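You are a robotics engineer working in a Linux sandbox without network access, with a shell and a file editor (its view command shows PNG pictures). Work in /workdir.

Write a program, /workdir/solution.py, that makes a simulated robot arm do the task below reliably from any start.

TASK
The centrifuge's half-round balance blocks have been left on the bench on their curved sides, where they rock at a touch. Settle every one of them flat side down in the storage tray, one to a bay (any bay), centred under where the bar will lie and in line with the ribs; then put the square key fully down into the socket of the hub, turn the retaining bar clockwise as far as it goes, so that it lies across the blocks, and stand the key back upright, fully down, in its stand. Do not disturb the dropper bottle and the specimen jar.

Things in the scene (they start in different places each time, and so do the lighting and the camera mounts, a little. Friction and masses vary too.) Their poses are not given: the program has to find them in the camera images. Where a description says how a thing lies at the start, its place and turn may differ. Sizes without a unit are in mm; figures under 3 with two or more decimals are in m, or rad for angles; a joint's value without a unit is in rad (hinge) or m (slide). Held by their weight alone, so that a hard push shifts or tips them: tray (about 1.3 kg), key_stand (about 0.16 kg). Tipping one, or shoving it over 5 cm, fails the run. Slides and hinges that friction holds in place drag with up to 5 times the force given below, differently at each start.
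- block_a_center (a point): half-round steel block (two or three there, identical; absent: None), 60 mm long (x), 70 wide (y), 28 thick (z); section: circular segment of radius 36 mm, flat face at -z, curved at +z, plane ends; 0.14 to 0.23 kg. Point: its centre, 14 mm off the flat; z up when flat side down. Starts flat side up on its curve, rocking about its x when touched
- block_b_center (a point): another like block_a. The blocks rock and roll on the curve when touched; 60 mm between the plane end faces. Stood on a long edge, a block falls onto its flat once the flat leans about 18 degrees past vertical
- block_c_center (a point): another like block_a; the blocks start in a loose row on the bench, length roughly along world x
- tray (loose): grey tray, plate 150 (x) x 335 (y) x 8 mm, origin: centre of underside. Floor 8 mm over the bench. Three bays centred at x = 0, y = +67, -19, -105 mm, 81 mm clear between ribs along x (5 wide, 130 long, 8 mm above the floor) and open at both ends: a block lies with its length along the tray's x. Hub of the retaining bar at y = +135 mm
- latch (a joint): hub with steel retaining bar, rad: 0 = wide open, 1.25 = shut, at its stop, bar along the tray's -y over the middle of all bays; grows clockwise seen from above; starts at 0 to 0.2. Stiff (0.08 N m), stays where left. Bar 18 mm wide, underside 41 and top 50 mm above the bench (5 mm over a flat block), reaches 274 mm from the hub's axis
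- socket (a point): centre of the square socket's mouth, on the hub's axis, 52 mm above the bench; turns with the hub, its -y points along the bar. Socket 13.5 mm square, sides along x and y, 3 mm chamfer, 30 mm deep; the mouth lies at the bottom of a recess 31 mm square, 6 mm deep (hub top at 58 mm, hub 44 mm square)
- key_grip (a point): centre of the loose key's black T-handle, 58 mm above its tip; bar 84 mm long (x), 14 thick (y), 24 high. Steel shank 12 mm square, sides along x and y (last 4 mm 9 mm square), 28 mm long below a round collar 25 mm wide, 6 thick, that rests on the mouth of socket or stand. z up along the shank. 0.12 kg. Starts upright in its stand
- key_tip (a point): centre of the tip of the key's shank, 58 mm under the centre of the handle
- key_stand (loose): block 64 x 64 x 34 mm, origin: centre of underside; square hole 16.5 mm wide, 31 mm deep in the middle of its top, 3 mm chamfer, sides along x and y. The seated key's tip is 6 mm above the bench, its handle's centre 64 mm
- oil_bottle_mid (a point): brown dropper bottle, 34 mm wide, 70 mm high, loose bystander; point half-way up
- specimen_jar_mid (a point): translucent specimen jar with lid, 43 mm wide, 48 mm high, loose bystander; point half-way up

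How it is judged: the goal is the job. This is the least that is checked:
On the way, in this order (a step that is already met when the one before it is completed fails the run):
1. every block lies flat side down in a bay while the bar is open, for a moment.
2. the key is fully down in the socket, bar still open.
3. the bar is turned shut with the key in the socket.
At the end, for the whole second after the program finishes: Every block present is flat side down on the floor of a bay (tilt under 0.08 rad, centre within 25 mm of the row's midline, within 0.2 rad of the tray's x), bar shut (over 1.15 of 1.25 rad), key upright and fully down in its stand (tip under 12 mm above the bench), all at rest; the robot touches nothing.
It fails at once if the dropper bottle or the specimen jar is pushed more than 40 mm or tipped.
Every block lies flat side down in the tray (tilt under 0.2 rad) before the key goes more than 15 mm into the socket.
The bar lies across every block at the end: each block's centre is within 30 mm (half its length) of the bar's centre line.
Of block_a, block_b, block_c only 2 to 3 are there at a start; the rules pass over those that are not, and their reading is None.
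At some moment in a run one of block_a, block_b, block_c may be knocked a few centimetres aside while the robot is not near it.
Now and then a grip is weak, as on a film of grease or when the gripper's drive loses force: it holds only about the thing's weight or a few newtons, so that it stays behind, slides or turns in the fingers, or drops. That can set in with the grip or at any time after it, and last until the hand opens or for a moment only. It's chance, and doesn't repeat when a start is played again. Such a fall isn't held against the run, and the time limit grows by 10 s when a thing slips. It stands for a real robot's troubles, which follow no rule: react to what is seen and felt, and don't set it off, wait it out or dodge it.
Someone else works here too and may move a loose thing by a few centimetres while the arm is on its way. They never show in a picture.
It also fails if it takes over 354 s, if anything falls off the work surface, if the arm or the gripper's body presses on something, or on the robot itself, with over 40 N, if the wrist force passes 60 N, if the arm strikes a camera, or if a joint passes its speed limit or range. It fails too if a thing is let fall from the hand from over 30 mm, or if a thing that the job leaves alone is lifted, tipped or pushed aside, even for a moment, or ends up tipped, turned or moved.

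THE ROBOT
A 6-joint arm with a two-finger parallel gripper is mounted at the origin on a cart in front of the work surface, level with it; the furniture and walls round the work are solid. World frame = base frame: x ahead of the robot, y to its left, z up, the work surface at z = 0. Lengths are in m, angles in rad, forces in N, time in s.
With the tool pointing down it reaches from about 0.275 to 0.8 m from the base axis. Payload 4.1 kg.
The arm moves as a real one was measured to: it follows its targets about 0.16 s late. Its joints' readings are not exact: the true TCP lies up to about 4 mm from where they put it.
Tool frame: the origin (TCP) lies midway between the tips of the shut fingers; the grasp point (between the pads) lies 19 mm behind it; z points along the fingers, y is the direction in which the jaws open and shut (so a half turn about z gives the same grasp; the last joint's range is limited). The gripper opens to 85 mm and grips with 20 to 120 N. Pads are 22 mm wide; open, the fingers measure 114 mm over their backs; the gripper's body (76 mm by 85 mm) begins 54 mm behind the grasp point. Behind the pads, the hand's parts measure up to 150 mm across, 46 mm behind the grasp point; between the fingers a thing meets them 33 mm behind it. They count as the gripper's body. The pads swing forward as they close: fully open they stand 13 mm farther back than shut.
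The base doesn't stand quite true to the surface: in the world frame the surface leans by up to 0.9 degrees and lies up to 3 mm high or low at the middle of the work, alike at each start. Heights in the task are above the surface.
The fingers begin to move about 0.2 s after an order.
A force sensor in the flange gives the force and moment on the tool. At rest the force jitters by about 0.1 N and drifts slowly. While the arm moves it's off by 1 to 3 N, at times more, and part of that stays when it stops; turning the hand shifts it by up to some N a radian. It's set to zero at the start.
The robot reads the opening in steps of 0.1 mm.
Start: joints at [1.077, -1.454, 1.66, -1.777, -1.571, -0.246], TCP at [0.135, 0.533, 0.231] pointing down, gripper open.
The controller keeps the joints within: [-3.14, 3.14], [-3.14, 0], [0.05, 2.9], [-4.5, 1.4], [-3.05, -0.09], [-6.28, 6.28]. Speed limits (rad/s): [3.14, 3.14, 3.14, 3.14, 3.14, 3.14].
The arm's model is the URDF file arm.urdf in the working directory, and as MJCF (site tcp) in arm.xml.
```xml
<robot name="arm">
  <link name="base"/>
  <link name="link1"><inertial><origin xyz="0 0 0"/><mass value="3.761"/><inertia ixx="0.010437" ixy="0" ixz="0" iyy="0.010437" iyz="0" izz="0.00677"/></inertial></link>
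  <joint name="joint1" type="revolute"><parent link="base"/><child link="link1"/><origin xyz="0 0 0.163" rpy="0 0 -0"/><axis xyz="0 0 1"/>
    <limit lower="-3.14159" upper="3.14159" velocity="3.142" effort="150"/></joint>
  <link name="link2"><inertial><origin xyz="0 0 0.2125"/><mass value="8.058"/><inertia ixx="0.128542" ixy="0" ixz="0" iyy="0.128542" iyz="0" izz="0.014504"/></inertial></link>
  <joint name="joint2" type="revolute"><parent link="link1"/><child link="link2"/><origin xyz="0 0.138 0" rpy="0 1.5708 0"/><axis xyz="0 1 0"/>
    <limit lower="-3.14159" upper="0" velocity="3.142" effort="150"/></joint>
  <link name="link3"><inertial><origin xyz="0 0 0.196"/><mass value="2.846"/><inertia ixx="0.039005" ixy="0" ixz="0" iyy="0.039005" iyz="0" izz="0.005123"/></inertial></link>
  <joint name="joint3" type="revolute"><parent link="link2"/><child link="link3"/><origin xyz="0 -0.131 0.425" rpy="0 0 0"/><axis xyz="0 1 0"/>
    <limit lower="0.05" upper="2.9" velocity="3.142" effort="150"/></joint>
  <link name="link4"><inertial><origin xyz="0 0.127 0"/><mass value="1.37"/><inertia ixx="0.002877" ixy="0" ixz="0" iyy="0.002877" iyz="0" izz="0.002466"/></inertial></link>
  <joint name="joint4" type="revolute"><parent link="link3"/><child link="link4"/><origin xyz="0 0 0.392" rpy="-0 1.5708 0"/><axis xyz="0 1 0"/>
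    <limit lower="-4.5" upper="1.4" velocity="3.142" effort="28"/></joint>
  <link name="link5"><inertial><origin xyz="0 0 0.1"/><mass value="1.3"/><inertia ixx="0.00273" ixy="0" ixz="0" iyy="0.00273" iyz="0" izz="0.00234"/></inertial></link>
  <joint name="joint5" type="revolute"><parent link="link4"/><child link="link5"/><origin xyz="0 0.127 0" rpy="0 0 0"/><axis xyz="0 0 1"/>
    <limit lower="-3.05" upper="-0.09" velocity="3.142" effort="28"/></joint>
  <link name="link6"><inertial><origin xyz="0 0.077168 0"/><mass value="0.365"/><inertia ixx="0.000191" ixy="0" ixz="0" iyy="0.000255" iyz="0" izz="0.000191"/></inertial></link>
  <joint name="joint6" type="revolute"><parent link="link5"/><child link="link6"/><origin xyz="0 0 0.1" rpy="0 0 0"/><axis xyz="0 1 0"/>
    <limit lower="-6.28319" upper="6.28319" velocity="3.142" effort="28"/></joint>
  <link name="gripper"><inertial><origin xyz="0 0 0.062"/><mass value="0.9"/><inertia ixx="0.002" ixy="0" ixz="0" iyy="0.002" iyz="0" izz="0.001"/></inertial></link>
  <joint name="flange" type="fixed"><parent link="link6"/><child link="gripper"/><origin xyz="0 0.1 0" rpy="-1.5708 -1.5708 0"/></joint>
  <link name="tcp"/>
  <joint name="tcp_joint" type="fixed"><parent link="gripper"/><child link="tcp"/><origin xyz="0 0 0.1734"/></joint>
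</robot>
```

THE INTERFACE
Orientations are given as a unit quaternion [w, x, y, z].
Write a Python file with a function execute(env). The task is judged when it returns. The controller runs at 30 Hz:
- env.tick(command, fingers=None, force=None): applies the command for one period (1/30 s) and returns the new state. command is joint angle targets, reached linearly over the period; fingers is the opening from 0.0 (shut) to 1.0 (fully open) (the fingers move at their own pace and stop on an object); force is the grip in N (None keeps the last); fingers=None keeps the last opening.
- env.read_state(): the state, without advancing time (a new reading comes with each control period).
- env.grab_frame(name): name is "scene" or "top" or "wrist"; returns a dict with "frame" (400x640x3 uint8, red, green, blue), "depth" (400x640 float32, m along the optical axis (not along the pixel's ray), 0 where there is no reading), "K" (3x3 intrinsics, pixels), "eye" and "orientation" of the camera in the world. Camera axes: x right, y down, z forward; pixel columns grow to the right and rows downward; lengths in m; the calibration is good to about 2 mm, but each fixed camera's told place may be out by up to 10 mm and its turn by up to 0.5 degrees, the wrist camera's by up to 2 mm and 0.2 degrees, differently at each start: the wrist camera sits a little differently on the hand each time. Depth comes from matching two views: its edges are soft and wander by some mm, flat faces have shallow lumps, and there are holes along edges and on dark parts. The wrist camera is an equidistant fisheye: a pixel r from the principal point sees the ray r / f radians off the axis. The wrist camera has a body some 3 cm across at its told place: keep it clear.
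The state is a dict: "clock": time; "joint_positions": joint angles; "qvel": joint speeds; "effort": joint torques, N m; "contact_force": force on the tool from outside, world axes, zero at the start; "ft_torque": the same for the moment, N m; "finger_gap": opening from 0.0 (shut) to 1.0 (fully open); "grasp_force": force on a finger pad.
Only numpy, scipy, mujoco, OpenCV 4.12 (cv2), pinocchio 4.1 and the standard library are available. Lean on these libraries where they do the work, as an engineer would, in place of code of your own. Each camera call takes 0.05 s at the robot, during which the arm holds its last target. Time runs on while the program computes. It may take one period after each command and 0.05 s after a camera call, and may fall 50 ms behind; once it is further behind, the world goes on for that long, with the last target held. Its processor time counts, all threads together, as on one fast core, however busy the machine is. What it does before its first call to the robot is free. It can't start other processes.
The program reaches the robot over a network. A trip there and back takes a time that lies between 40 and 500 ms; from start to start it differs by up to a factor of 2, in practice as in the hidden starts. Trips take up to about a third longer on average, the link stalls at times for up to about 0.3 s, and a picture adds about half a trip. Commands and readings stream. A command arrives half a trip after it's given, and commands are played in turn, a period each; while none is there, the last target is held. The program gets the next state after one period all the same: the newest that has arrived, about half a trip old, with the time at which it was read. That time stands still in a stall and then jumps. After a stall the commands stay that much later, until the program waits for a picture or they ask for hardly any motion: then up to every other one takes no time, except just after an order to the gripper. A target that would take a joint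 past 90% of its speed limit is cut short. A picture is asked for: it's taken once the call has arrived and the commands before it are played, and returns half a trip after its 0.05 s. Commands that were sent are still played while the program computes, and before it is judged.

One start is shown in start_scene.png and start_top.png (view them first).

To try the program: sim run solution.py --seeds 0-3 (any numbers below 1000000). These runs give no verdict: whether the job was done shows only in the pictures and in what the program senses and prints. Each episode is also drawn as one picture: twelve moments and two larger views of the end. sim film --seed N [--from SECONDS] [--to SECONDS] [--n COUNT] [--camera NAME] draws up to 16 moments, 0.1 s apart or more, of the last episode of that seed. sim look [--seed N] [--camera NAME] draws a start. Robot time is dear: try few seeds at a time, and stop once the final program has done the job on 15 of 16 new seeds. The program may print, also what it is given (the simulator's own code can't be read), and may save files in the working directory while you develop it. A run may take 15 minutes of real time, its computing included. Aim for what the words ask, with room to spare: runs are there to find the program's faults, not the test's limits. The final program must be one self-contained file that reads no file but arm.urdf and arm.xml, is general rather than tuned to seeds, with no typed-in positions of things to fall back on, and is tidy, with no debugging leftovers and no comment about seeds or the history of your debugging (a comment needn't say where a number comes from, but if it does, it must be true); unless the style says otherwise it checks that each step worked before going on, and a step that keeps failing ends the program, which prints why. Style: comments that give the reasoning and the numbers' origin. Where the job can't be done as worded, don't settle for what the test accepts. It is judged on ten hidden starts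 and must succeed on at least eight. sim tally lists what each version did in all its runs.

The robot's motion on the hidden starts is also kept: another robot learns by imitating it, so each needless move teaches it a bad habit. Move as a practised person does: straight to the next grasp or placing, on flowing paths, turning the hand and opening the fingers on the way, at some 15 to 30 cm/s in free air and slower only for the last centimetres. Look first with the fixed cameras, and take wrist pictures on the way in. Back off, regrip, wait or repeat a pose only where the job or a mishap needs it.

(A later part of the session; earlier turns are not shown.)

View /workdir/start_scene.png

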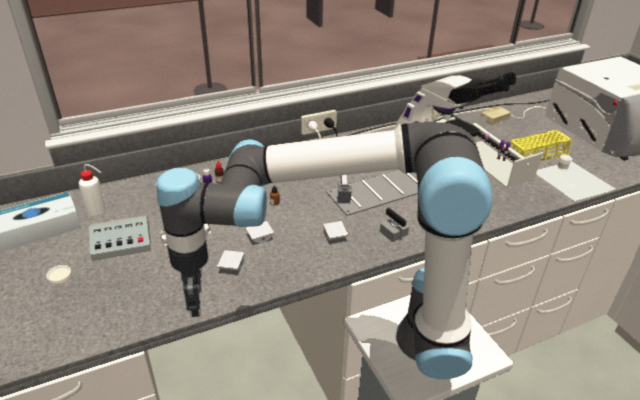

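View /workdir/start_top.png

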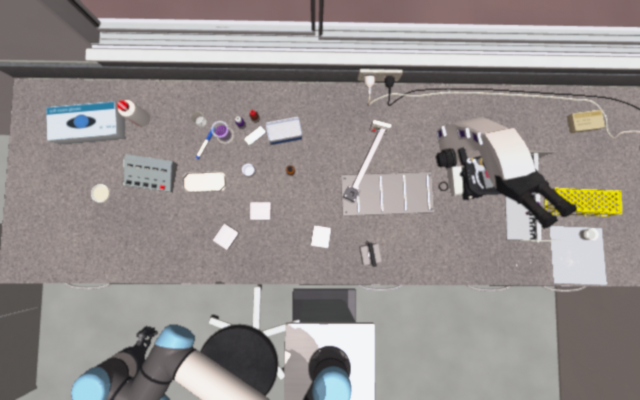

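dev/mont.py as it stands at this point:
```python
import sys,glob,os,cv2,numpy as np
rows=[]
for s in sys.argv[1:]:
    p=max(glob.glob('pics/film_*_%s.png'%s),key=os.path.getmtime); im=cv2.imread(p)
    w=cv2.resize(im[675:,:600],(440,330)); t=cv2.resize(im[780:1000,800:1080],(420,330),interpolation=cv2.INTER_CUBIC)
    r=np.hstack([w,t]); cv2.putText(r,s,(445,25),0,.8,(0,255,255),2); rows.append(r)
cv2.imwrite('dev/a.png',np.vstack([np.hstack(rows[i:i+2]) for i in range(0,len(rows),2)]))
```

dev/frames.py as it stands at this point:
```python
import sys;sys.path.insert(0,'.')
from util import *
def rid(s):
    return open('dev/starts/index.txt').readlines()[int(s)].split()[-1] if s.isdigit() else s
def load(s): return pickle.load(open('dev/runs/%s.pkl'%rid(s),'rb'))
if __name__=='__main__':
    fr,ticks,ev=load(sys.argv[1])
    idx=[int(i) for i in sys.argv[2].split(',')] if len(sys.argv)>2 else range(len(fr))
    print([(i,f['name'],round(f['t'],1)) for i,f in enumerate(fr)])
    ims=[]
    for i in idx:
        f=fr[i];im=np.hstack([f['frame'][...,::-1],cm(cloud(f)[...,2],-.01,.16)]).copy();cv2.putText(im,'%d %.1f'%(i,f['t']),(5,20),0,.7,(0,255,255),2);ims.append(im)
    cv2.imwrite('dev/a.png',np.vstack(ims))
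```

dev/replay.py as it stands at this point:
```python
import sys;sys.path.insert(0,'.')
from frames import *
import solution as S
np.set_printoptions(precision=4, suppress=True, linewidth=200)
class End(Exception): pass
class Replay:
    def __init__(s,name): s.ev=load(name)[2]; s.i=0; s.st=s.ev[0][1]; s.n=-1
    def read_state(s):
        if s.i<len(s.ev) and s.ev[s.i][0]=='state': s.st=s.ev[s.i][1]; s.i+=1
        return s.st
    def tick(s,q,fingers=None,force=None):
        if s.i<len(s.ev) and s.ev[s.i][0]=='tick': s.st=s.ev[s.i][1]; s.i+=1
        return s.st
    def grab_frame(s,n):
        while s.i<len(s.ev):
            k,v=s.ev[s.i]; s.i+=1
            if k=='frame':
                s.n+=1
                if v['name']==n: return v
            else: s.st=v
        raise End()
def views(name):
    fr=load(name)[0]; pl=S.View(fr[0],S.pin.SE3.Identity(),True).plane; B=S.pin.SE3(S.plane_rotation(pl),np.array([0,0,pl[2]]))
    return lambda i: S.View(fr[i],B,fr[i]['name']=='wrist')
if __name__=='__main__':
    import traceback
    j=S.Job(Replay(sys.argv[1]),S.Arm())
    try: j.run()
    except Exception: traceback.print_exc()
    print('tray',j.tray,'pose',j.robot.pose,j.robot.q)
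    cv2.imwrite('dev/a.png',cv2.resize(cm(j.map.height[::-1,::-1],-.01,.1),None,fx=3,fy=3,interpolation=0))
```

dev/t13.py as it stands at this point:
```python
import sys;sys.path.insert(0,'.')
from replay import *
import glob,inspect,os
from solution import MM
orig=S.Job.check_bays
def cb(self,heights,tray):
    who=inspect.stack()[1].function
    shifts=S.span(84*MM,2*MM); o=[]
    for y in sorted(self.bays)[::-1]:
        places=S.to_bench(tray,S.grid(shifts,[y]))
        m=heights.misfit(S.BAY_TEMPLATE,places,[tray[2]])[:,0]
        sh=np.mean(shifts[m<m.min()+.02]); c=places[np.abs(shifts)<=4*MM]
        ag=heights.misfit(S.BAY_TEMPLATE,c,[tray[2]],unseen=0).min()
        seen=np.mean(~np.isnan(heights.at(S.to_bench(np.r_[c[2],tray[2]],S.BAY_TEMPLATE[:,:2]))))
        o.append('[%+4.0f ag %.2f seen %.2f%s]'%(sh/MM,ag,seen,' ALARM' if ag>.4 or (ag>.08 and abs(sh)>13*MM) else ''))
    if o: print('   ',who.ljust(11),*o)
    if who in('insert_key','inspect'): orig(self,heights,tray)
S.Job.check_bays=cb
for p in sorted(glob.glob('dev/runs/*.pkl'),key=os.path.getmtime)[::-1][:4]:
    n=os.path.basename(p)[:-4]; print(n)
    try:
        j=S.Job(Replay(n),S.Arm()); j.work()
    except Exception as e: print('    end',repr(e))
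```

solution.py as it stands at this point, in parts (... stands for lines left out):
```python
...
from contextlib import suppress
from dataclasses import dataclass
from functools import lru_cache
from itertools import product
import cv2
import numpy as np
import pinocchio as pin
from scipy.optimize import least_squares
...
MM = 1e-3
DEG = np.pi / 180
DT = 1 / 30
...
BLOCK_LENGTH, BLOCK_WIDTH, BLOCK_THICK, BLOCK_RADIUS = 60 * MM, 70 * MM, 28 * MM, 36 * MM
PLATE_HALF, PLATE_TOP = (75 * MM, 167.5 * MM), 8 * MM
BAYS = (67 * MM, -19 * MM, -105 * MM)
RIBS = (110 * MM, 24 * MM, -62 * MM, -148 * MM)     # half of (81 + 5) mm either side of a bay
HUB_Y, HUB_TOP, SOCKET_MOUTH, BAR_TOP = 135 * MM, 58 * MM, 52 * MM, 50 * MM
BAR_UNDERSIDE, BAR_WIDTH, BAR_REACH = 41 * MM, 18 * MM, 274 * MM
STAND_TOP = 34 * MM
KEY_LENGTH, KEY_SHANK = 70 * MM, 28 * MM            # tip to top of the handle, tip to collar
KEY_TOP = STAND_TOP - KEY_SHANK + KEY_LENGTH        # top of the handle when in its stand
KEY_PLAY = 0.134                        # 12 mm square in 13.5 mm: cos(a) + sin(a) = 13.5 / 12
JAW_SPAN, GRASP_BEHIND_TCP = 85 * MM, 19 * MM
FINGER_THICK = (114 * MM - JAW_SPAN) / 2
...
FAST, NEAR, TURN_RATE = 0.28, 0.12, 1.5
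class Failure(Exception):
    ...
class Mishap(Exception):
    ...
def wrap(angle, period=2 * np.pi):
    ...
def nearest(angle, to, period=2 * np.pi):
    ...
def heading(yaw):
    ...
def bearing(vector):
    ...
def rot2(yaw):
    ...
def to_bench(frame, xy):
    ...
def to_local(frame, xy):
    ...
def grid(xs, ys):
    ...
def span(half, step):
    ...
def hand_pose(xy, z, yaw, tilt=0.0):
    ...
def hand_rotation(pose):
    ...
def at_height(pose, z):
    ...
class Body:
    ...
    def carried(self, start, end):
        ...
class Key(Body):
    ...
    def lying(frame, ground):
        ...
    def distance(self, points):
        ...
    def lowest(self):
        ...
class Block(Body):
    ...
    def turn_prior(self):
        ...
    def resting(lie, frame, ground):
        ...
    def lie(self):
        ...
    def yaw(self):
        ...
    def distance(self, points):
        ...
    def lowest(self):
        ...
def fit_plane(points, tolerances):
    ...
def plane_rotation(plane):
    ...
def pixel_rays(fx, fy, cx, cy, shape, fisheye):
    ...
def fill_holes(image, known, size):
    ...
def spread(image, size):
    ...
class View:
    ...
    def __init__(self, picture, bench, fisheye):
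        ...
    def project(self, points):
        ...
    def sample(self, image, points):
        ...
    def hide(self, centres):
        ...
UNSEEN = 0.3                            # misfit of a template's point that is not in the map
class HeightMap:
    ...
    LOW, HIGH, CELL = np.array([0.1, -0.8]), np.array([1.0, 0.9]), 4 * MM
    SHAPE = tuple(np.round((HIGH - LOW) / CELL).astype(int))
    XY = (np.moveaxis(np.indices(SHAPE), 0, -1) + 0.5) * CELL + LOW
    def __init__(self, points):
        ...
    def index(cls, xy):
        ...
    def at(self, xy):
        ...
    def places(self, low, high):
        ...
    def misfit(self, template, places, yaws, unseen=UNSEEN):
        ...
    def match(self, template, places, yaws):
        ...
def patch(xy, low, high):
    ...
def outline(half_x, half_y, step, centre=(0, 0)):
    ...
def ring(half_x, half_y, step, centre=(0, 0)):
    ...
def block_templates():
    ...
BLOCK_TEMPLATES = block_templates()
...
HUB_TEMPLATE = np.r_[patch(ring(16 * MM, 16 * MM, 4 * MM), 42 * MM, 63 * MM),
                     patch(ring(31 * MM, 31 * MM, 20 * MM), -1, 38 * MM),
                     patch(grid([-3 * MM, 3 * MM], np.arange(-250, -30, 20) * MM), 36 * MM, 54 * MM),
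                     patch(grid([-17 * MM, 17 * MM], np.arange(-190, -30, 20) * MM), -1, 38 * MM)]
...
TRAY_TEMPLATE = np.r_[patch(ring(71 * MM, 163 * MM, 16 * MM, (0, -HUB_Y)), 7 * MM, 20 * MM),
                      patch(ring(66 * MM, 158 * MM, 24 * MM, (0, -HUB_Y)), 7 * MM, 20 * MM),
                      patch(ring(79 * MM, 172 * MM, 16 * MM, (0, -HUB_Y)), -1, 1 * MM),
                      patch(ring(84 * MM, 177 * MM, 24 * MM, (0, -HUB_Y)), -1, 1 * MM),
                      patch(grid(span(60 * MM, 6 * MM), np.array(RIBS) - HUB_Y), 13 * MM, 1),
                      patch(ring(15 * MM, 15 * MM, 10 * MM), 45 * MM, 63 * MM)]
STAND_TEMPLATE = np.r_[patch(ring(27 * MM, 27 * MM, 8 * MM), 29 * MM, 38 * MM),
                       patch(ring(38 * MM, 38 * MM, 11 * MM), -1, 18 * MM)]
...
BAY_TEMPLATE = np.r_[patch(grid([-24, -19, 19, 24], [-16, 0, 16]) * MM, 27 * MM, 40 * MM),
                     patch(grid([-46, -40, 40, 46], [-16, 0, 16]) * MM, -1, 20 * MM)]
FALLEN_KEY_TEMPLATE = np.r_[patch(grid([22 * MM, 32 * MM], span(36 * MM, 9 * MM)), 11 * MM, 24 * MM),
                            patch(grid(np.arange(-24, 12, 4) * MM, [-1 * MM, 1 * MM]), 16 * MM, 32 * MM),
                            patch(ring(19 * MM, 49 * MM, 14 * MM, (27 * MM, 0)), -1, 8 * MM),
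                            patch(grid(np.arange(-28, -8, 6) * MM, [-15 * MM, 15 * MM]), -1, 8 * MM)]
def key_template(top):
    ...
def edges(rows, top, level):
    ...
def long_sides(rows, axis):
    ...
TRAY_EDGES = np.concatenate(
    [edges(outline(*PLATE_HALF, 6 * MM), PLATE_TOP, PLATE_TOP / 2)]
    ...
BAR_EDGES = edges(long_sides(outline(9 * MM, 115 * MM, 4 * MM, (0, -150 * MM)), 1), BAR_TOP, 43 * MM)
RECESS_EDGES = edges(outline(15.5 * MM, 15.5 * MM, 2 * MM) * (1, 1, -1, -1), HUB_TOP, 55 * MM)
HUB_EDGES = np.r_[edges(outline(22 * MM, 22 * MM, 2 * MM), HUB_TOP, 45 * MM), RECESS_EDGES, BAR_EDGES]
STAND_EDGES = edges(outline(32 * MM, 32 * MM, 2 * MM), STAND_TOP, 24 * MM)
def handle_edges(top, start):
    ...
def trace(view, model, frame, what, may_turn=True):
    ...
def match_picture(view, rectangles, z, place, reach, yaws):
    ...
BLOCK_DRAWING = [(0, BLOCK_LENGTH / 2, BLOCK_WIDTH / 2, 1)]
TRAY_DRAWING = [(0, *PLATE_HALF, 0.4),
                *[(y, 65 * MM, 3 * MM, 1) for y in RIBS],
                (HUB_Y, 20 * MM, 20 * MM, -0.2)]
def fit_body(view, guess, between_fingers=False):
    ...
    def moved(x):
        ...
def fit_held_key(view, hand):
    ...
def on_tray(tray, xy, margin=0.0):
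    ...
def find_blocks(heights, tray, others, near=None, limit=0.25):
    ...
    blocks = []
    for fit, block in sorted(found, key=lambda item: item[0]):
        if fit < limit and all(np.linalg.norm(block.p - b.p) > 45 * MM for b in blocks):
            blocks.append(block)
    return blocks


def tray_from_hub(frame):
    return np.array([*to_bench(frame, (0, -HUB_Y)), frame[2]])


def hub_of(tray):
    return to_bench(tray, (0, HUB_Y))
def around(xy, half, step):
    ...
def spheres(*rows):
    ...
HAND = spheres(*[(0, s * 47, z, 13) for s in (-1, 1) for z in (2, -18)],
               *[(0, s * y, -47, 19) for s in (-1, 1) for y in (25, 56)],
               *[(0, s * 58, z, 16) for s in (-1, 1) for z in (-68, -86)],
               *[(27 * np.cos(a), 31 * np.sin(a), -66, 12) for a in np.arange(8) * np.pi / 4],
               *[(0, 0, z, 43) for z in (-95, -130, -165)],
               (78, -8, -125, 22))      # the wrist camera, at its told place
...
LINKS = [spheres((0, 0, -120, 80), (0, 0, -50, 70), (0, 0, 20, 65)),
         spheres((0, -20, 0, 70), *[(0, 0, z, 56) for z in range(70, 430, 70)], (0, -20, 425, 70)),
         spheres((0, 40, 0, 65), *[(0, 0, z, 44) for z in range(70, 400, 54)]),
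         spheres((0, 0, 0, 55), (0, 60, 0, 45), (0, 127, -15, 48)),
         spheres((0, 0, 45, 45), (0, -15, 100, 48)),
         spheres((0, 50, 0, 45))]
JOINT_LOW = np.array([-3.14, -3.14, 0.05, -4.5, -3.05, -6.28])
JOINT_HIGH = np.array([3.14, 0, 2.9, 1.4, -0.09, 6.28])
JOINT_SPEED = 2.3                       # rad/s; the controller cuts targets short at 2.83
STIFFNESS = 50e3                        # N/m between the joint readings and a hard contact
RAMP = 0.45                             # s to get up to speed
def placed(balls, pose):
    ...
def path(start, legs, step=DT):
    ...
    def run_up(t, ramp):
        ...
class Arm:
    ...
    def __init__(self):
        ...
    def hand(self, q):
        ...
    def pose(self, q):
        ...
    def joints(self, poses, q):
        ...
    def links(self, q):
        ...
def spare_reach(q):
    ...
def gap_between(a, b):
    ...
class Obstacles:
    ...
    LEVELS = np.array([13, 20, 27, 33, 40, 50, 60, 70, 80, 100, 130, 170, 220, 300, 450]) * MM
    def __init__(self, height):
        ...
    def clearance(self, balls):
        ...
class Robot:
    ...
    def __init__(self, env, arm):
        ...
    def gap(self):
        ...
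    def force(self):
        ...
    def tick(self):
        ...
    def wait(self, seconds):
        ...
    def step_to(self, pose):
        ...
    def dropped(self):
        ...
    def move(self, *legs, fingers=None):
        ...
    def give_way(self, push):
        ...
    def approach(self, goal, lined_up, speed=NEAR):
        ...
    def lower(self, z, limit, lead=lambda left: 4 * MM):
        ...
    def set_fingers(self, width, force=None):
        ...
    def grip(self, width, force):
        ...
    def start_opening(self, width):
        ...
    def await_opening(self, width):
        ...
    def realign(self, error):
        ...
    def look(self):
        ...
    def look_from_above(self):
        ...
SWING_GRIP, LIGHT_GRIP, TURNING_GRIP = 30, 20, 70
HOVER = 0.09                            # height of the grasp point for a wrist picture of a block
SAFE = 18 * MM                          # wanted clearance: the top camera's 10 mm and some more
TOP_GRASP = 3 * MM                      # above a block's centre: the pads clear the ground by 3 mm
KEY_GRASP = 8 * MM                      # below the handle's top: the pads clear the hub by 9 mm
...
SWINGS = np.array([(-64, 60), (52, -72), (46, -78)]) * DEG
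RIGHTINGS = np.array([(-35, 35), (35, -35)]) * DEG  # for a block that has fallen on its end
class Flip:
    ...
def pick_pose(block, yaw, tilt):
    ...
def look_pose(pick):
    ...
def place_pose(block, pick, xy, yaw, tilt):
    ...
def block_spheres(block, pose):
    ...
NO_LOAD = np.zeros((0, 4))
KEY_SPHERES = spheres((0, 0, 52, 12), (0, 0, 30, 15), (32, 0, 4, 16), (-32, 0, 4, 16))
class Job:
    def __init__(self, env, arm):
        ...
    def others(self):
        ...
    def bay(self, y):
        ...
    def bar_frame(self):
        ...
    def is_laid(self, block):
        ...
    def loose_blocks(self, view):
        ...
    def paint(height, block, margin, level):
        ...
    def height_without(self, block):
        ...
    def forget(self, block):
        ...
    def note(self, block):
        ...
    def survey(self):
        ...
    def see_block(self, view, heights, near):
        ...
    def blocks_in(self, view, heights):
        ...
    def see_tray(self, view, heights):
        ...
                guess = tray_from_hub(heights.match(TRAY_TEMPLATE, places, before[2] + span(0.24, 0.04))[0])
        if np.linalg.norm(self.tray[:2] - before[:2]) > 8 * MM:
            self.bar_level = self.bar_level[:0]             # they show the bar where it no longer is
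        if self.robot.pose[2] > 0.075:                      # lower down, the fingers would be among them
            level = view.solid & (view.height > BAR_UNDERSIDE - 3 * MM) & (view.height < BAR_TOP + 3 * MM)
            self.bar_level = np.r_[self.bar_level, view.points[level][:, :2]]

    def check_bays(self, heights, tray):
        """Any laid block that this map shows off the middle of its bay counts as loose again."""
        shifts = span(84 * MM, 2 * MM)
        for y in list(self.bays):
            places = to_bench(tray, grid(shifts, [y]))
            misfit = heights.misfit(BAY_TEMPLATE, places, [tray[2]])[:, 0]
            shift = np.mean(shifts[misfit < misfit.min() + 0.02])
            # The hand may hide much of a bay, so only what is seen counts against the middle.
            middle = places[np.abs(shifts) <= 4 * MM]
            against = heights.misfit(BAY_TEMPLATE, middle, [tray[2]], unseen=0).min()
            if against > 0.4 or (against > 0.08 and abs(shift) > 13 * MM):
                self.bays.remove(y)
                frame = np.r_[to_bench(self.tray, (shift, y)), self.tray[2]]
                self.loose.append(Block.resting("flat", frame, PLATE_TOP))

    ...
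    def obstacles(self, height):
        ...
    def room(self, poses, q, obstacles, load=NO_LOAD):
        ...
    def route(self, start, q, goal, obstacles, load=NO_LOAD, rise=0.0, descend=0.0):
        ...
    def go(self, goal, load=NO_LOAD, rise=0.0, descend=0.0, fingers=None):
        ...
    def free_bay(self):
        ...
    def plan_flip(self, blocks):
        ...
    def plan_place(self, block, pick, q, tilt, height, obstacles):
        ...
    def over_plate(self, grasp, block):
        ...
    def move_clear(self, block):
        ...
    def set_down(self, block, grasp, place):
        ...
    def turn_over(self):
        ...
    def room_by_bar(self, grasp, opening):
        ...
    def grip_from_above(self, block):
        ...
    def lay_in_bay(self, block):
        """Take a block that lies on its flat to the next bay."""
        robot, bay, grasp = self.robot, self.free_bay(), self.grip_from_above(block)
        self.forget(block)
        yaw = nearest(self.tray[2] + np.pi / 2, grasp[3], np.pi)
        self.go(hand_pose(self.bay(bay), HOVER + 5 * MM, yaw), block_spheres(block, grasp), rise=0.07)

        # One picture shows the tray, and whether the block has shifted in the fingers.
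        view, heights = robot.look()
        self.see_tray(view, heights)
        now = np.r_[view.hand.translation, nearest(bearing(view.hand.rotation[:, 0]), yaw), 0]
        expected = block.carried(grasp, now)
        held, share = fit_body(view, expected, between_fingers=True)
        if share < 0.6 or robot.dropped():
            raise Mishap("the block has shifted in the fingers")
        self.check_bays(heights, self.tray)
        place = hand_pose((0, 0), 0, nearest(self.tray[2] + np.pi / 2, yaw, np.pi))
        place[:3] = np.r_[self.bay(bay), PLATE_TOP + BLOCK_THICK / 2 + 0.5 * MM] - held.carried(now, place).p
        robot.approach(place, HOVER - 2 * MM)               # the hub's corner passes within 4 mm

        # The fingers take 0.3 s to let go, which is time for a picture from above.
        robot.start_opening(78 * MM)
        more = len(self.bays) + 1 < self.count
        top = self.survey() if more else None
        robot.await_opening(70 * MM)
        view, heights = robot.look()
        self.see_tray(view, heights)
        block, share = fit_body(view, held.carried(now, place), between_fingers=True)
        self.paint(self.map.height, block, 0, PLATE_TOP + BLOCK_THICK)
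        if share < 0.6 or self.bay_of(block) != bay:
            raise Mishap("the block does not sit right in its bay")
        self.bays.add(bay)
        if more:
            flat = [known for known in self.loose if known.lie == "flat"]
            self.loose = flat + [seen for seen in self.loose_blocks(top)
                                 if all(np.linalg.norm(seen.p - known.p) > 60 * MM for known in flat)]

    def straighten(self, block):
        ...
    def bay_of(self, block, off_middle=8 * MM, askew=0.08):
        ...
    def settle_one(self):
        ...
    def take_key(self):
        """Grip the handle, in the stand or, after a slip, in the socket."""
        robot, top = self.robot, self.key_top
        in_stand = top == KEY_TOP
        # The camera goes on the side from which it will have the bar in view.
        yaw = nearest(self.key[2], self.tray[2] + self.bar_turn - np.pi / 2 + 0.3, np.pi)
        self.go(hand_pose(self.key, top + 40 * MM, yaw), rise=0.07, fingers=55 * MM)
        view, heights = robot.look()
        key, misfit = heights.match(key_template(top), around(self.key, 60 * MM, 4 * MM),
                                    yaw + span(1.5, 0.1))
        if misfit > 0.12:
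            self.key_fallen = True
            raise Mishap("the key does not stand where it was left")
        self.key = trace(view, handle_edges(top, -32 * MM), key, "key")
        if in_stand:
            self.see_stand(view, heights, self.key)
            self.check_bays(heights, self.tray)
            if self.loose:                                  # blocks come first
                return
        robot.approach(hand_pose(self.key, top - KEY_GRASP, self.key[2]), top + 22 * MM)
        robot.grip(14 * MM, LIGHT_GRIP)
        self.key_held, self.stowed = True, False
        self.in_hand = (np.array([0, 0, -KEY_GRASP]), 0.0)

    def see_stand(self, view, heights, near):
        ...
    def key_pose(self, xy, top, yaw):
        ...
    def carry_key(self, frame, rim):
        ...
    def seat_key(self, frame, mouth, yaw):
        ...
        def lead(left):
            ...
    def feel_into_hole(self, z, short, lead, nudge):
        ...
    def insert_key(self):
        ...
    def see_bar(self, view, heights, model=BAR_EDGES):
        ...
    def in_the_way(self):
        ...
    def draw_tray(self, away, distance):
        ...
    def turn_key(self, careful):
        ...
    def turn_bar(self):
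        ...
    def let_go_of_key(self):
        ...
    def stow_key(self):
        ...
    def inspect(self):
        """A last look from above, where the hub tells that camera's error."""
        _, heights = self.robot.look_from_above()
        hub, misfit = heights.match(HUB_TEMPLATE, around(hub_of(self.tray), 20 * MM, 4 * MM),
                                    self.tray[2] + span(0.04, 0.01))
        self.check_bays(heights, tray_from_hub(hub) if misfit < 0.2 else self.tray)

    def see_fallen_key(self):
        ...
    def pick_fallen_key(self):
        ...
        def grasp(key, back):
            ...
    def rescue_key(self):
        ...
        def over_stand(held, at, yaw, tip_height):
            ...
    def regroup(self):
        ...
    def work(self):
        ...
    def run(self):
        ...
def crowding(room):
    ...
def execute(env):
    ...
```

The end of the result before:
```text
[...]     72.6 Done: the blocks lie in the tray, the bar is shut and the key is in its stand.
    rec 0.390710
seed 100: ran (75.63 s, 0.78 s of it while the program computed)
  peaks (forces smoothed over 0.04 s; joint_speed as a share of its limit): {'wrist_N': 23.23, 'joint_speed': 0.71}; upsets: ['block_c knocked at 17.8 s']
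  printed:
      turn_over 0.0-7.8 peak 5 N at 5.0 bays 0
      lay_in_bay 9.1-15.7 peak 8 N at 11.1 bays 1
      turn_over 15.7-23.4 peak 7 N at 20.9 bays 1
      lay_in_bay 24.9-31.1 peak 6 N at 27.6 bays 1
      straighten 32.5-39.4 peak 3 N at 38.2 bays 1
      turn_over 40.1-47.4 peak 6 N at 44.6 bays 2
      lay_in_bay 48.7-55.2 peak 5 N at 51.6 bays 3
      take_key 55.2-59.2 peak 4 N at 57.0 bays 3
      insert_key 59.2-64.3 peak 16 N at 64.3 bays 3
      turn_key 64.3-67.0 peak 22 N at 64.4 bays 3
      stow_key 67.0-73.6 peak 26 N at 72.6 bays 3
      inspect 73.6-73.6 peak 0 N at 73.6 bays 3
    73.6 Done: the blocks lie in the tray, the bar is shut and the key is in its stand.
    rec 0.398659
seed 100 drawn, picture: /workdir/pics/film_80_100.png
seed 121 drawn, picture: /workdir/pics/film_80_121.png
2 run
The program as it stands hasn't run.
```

```bash
cd /workdir && sim tally | tail -3; python3 dev/mont.py 121 100; python3 - <<'EOF'
import sys;sys.path.insert(0,'dev');sys.path.insert(0,'.')
from frames import *
f=load('0.390710')[0][-1]['frame'][110:260,280:480,::-1]
a=cv2.imread('dev/a.png'); cv2.imwrite('dev/a.png',np.vstack([a,np.hstack([cv2.resize(f,(800,600),interpolation=cv2.INTER_CUBIC),np.zeros((600,920,3),'u1')])]))
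EOF
```

View /workdir/dev/a.png

```text
version 24, dev/rec.py: 1 runs, on seeds 121; peak wrist force 22 N, highest fall 10 mm, largest shift of a thing to be left alone 0 mm
version 25, dev/rec.py: 2 runs, on seeds 100,121; peak wrist force 24 N, highest fall 12 mm, largest shift of a thing to be left alone 0 mm
The program as it stands hasn't run.
```

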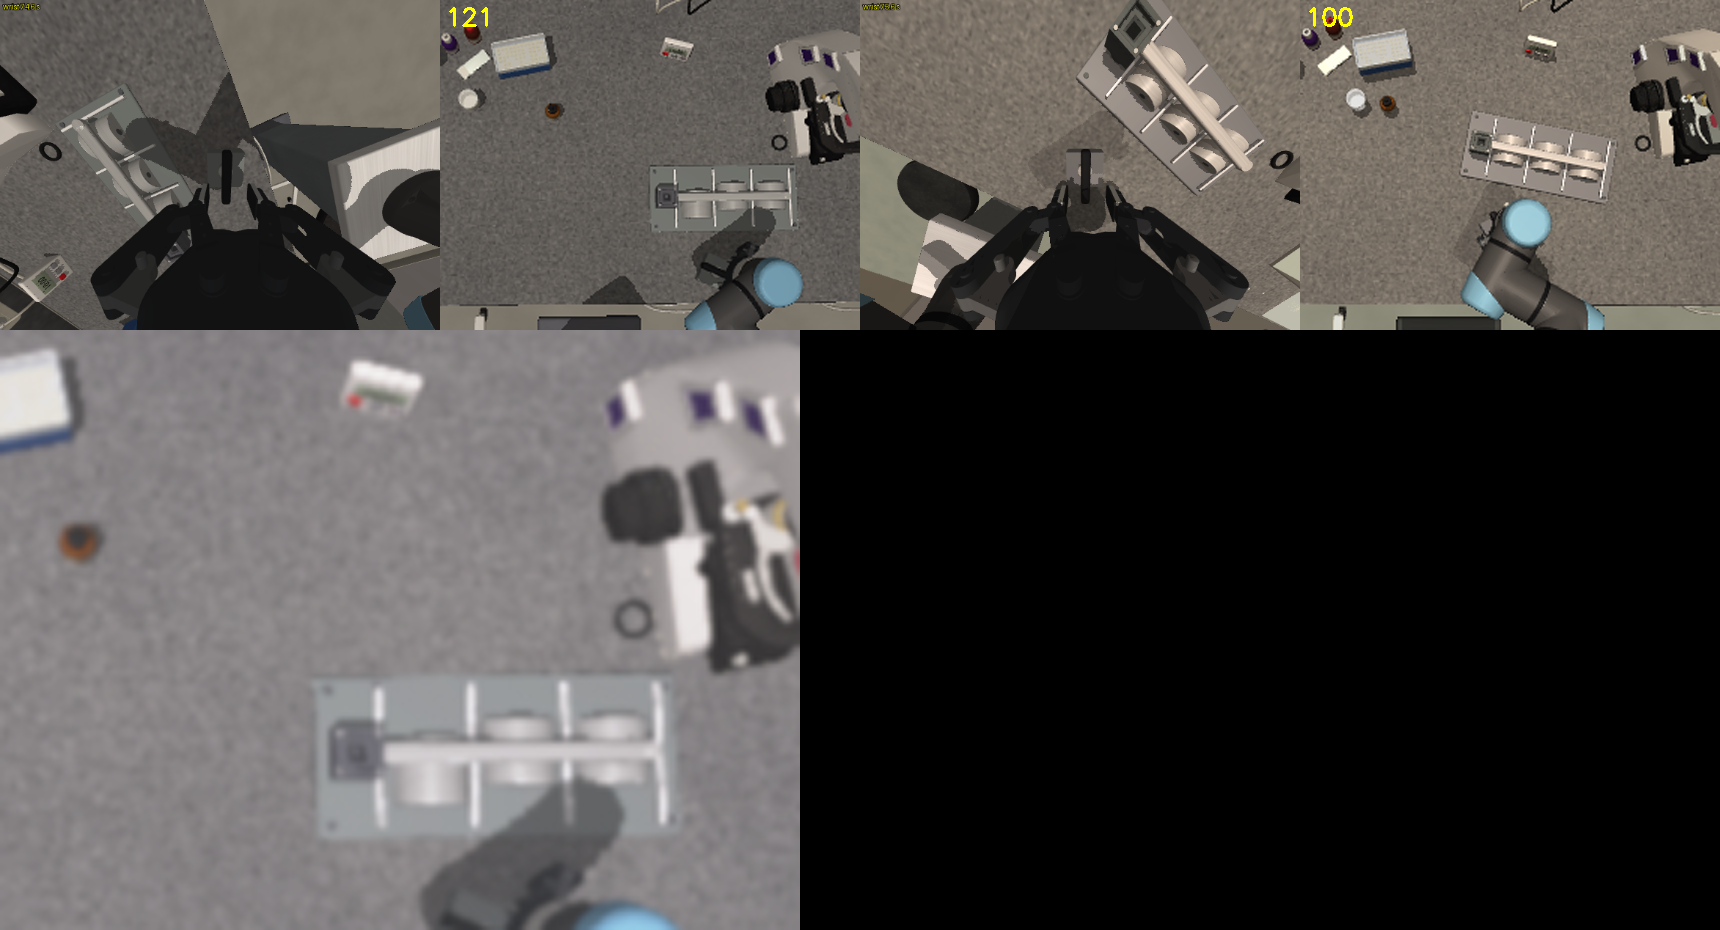

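```bash
cd /workdir && cat > dev/t19.py <<'EOF'
import sys;sys.path.insert(0,'.')
from replay import *
from solution import *
import glob,os
ims=[];data=[]
for p in sorted(glob.glob('dev/runs/*.pkl'),key=os.path.getmtime)[::-1]:
    n=os.path.basename(p)[:-4]; fr,ticks,ev=load(n)
    if fr[-1]['name']!='top' or len(ticks)<900: continue
    V=views(n); v=V(len(fr)-1); arm=Arm(); q=np.array(ticks[-1][3]['joint_positions'])
    v.hide(np.concatenate(arm.links(q)+[placed(HAND,arm.pose(q))])[:,:3])
    H=HeightMap(v.points[v.solid&(v.height>-.03)])
    hub,m=H.match(HUB_TEMPLATE,H.places(.04,.064),span(.5,.04)); tray=tray_from_hub(hub)
    xs,ys=span(.11,.002),span(.18,.002); g=to_bench(tray,grid(xs,ys)); 
    h=H.at(g).reshape(len(xs),len(ys)); c=v.sample(v.grey,np.c_[g,np.full(len(g),.036)].reshape(len(xs),len(ys),3))
    im=np.hstack([cm(np.nan_to_num(h),-.005,.055),np.dstack([np.nan_to_num(c).astype('u1')]*3)]); im=cv2.resize(im,None,fx=2.3,fy=2.3); cv2.putText(im,n,(5,20),0,.6,(255,255,255),2); ims.append(im)
    o=[];shifts=span(.084,.002)
    for y in BAYS:
        pl=to_bench(tray,grid(shifts,[y])); mi=H.misfit(BAY_TEMPLATE,pl,[tray[2]])[:,0]
        o.append('%+.0f ag %.2f'%(1e3*np.mean(shifts[mi<mi.min()+.02]),H.misfit(BAY_TEMPLATE,pl[np.abs(shifts)<=.004],[tray[2]],0).min()))
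    print(n,'%.2f'%m,o); data.append((n,v,H,tray))
pickle.dump(data,open('dev/ins.pkl','wb'))
if len(ims)%2: ims.append(ims[0]*0)
cv2.imwrite('dev/a.png',np.vstack([np.hstack(ims[i:i+2]) for i in range(0,len(ims),2)]))
EOF
python3 dev/t19.py
```

View /workdir/dev/a.png

```text
0.398659 0.02 ['-4 ag 0.06', '-3 ag 0.01', '-3 ag 0.14']
0.390710 0.01 ['-5 ag 0.14', '+7 ag 0.22', '+2 ag 0.06']
0.395360 0.01 ['+1 ag 0.01', '+1 ag 0.02', '-3 ag 0.07']
0.404977 0.02 ['+0 ag 0.03', '-6 ag 0.15', '+6 ag 0.10']
0.407719 0.06 ['-1 ag 0.05', '+0 ag 0.00', '-14 ag 0.46']
0.437144 0.04 ['+1 ag 0.04', '+4 ag 0.00', '-7 ag 0.38']
0.427894 0.03 ['+2 ag 0.13', '-5 ag 0.00', '-16 ag 0.46']
0.432632 0.09 ['-1 ag 0.00', '+80 ag 0.00', '-13 ag 0.00']
0.408367 0.02 ['+1 ag 0.05', '+2 ag 0.02', '+0 ag 0.05']
0.404764 0.02 ['+3 ag 0.11', '-2 ag 0.11', '+18 ag 0.44']
0.406067 0.01 ['+0 ag 0.08', '+0 ag 0.01', '-6 ag 0.07']
0.411897 0.04 ['+4 ag 0.18', '+2 ag 0.04', '-1 ag 0.46']
0.429822 0.03 ['-2 ag 0.09', '-1 ag 0.08', '-4 ag 0.07']
0.418784 0.01 ['-1 ag 0.01', '+2 ag 0.05', '+1 ag 0.04']
```

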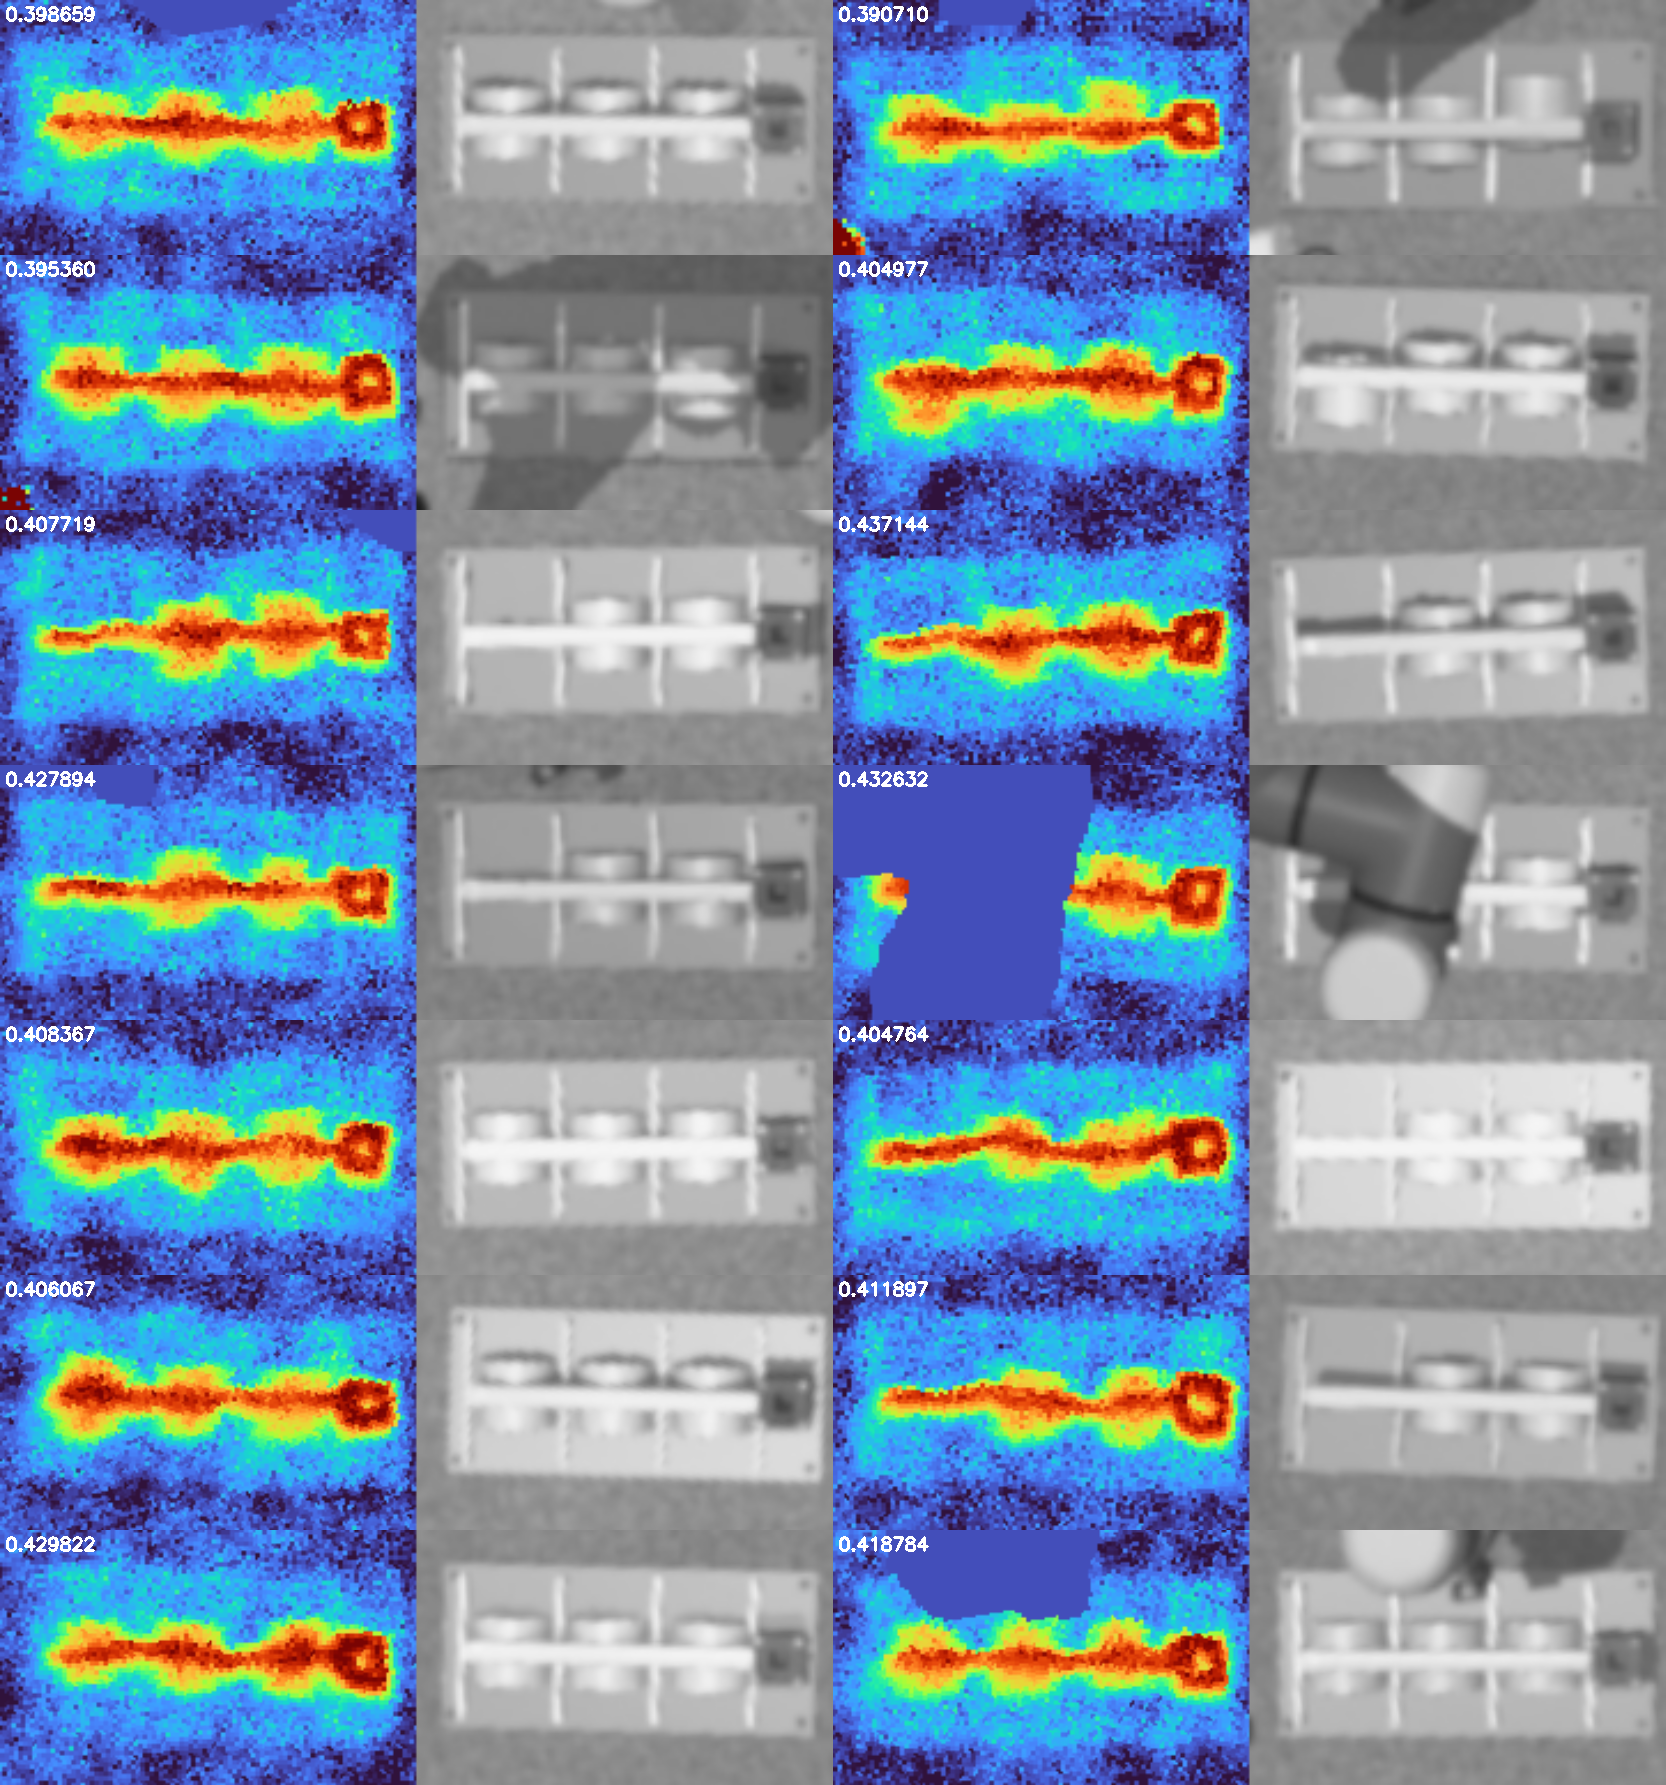

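```bash
cd /workdir && cat > dev/e7.py <<'EOF'
s = open('solution.py').read()
def r(a, b, n=1):
    global s
    assert s.count(a) == n, (s.count(a), a)
    s = s.replace(a, b)
r('''def tray_from_hub(frame):''','''def shift_under_bar(heights, tray, bay):
    """How far a block lies off the shut bar, in the top camera's map; zero if the bay is hidden.

    That camera's depth wanders sideways by up to 8 mm, but the bar's wanders with the block's.
    So both are placed, by matching the heights along the bay.
    """
    step = 2 * MM
    xs = span(0.11, step)
    strip = heights.at(to_bench(tray, grid(xs, bay + span(18 * MM, 3 * MM)))).reshape(len(xs), -1).mean(1)
    seen = ~np.isnan(strip)
    if not seen[np.abs(xs) < 36 * MM].all():
        return 0.0
    bar, shift = grid(span(14 * MM, step), span(84 * MM, step)).T[..., None]
    parts = [(0, PLATE_HALF[0], PLATE_TOP), (0, BAR_WIDTH / 2, BAR_TOP),
             (shift, BLOCK_LENGTH / 2, 34 * MM)]             # the curve's mean height over the strip
    model = np.max([top * (np.abs(xs - bar - middle) < half + 0.1 * MM) for middle, half, top in parts], 0)
    error = (cv2.blur(model, (5, 1)) - strip)[:, seen]
    return shift[np.argmin(error.var(1)), 0]


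def tray_from_hub(frame):''')
r('''                self.bays.remove(y)
                frame = np.r_[to_bench(self.tray, (shift, y)), self.tray[2]]
                self.loose.append(Block.resting("flat", frame, PLATE_TOP))
''','''                self.unsettle(y, shift)

    def unsettle(self, bay, shift):
        """Count the block of this bay as loose again."""
        self.bays.remove(bay)
        frame = np.r_[to_bench(self.tray, (shift, bay)), self.tray[2]]
        self.loose.append(Block.resting("flat", frame, PLATE_TOP))
''')
r('''        self.check_bays(heights, tray_from_hub(hub) if misfit < 0.2 else self.tray)
''','''        for bay in list(self.bays):
            shift = shift_under_bar(heights, tray_from_hub(hub) if misfit < 0.2 else self.tray, bay)
            if abs(shift) > 9 * MM:
                self.unsettle(bay, shift)
''')
r('''    def check_bays(self, heights, tray):
        """Any laid block that this map shows off the middle of its bay counts as loose again."""
        shifts = span(84 * MM, 2 * MM)
''','''    def check_bays(self, heights):
        """Look in a wrist map for laid blocks that have been knocked off the middle of their bays."""
        tray, shifts = self.tray, span(84 * MM, 2 * MM)
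''')
r("self.check_bays(heights, self.tray)","self.check_bays(heights)",3)
open('solution.py', 'w').write(s)
EOF
python3 dev/e7.py; cat > dev/t20.py <<'EOF'
import sys,time;sys.path.insert(0,'.')
from replay import *
from solution import *
for n,v,H,tray in pickle.load(open('dev/ins.pkl','rb')):
    t=time.time()
    print(n,[[round(1e3*shift_under_bar(H,tray+d,y)) for y in BAYS] for d in (0,(.004,.003,0),(-.004,-.003,.02))],round(time.time()-t,3))
EOF
python3 dev/t20.py
```

```text
0.398659 [[-4, 0, 0], [-4, 2, 0], [-2, 2, 0]] 0.027
0.390710 [[-12, 6, 0], [-12, 6, 0], [-12, 2, 0]] 0.025
0.395360 [[0, 4, 0], [0, 2, 0], [0, 4, 0]] 0.024
0.404977 [[4, 4, 14], [4, 2, 14], [4, 4, 14]] 0.025
0.407719 [[0, 4, 14], [0, 4, 12], [0, 4, 16]] 0.025
0.437144 [[4, 4, 12], [2, 4, 12], [2, 2, 14]] 0.024
0.427894 [[2, 0, 10], [2, 0, 8], [2, 0, 10]] 0.025
0.432632 [[0, 0, 0], [0, 0, 0], [0, 0, 0]] 0.008
0.408367 [[2, 0, 4], [2, 2, 6], [2, 2, 4]] 0.024
0.404764 [[-2, 2, -6], [-2, 2, -6], [-2, 4, -6]] 0.026
0.406067 [[6, 2, 2], [4, 2, 2], [6, 2, 4]] 0.024
0.411897 [[2, 6, 12], [4, 6, 12], [2, 6, 12]] 0.026
0.429822 [[0, 4, 0], [0, 4, 0], [2, 4, 0]] 0.024
0.418784 [[-2, 0, 0], [-2, 0, 0], [-4, 0, 0]] 0.013
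```

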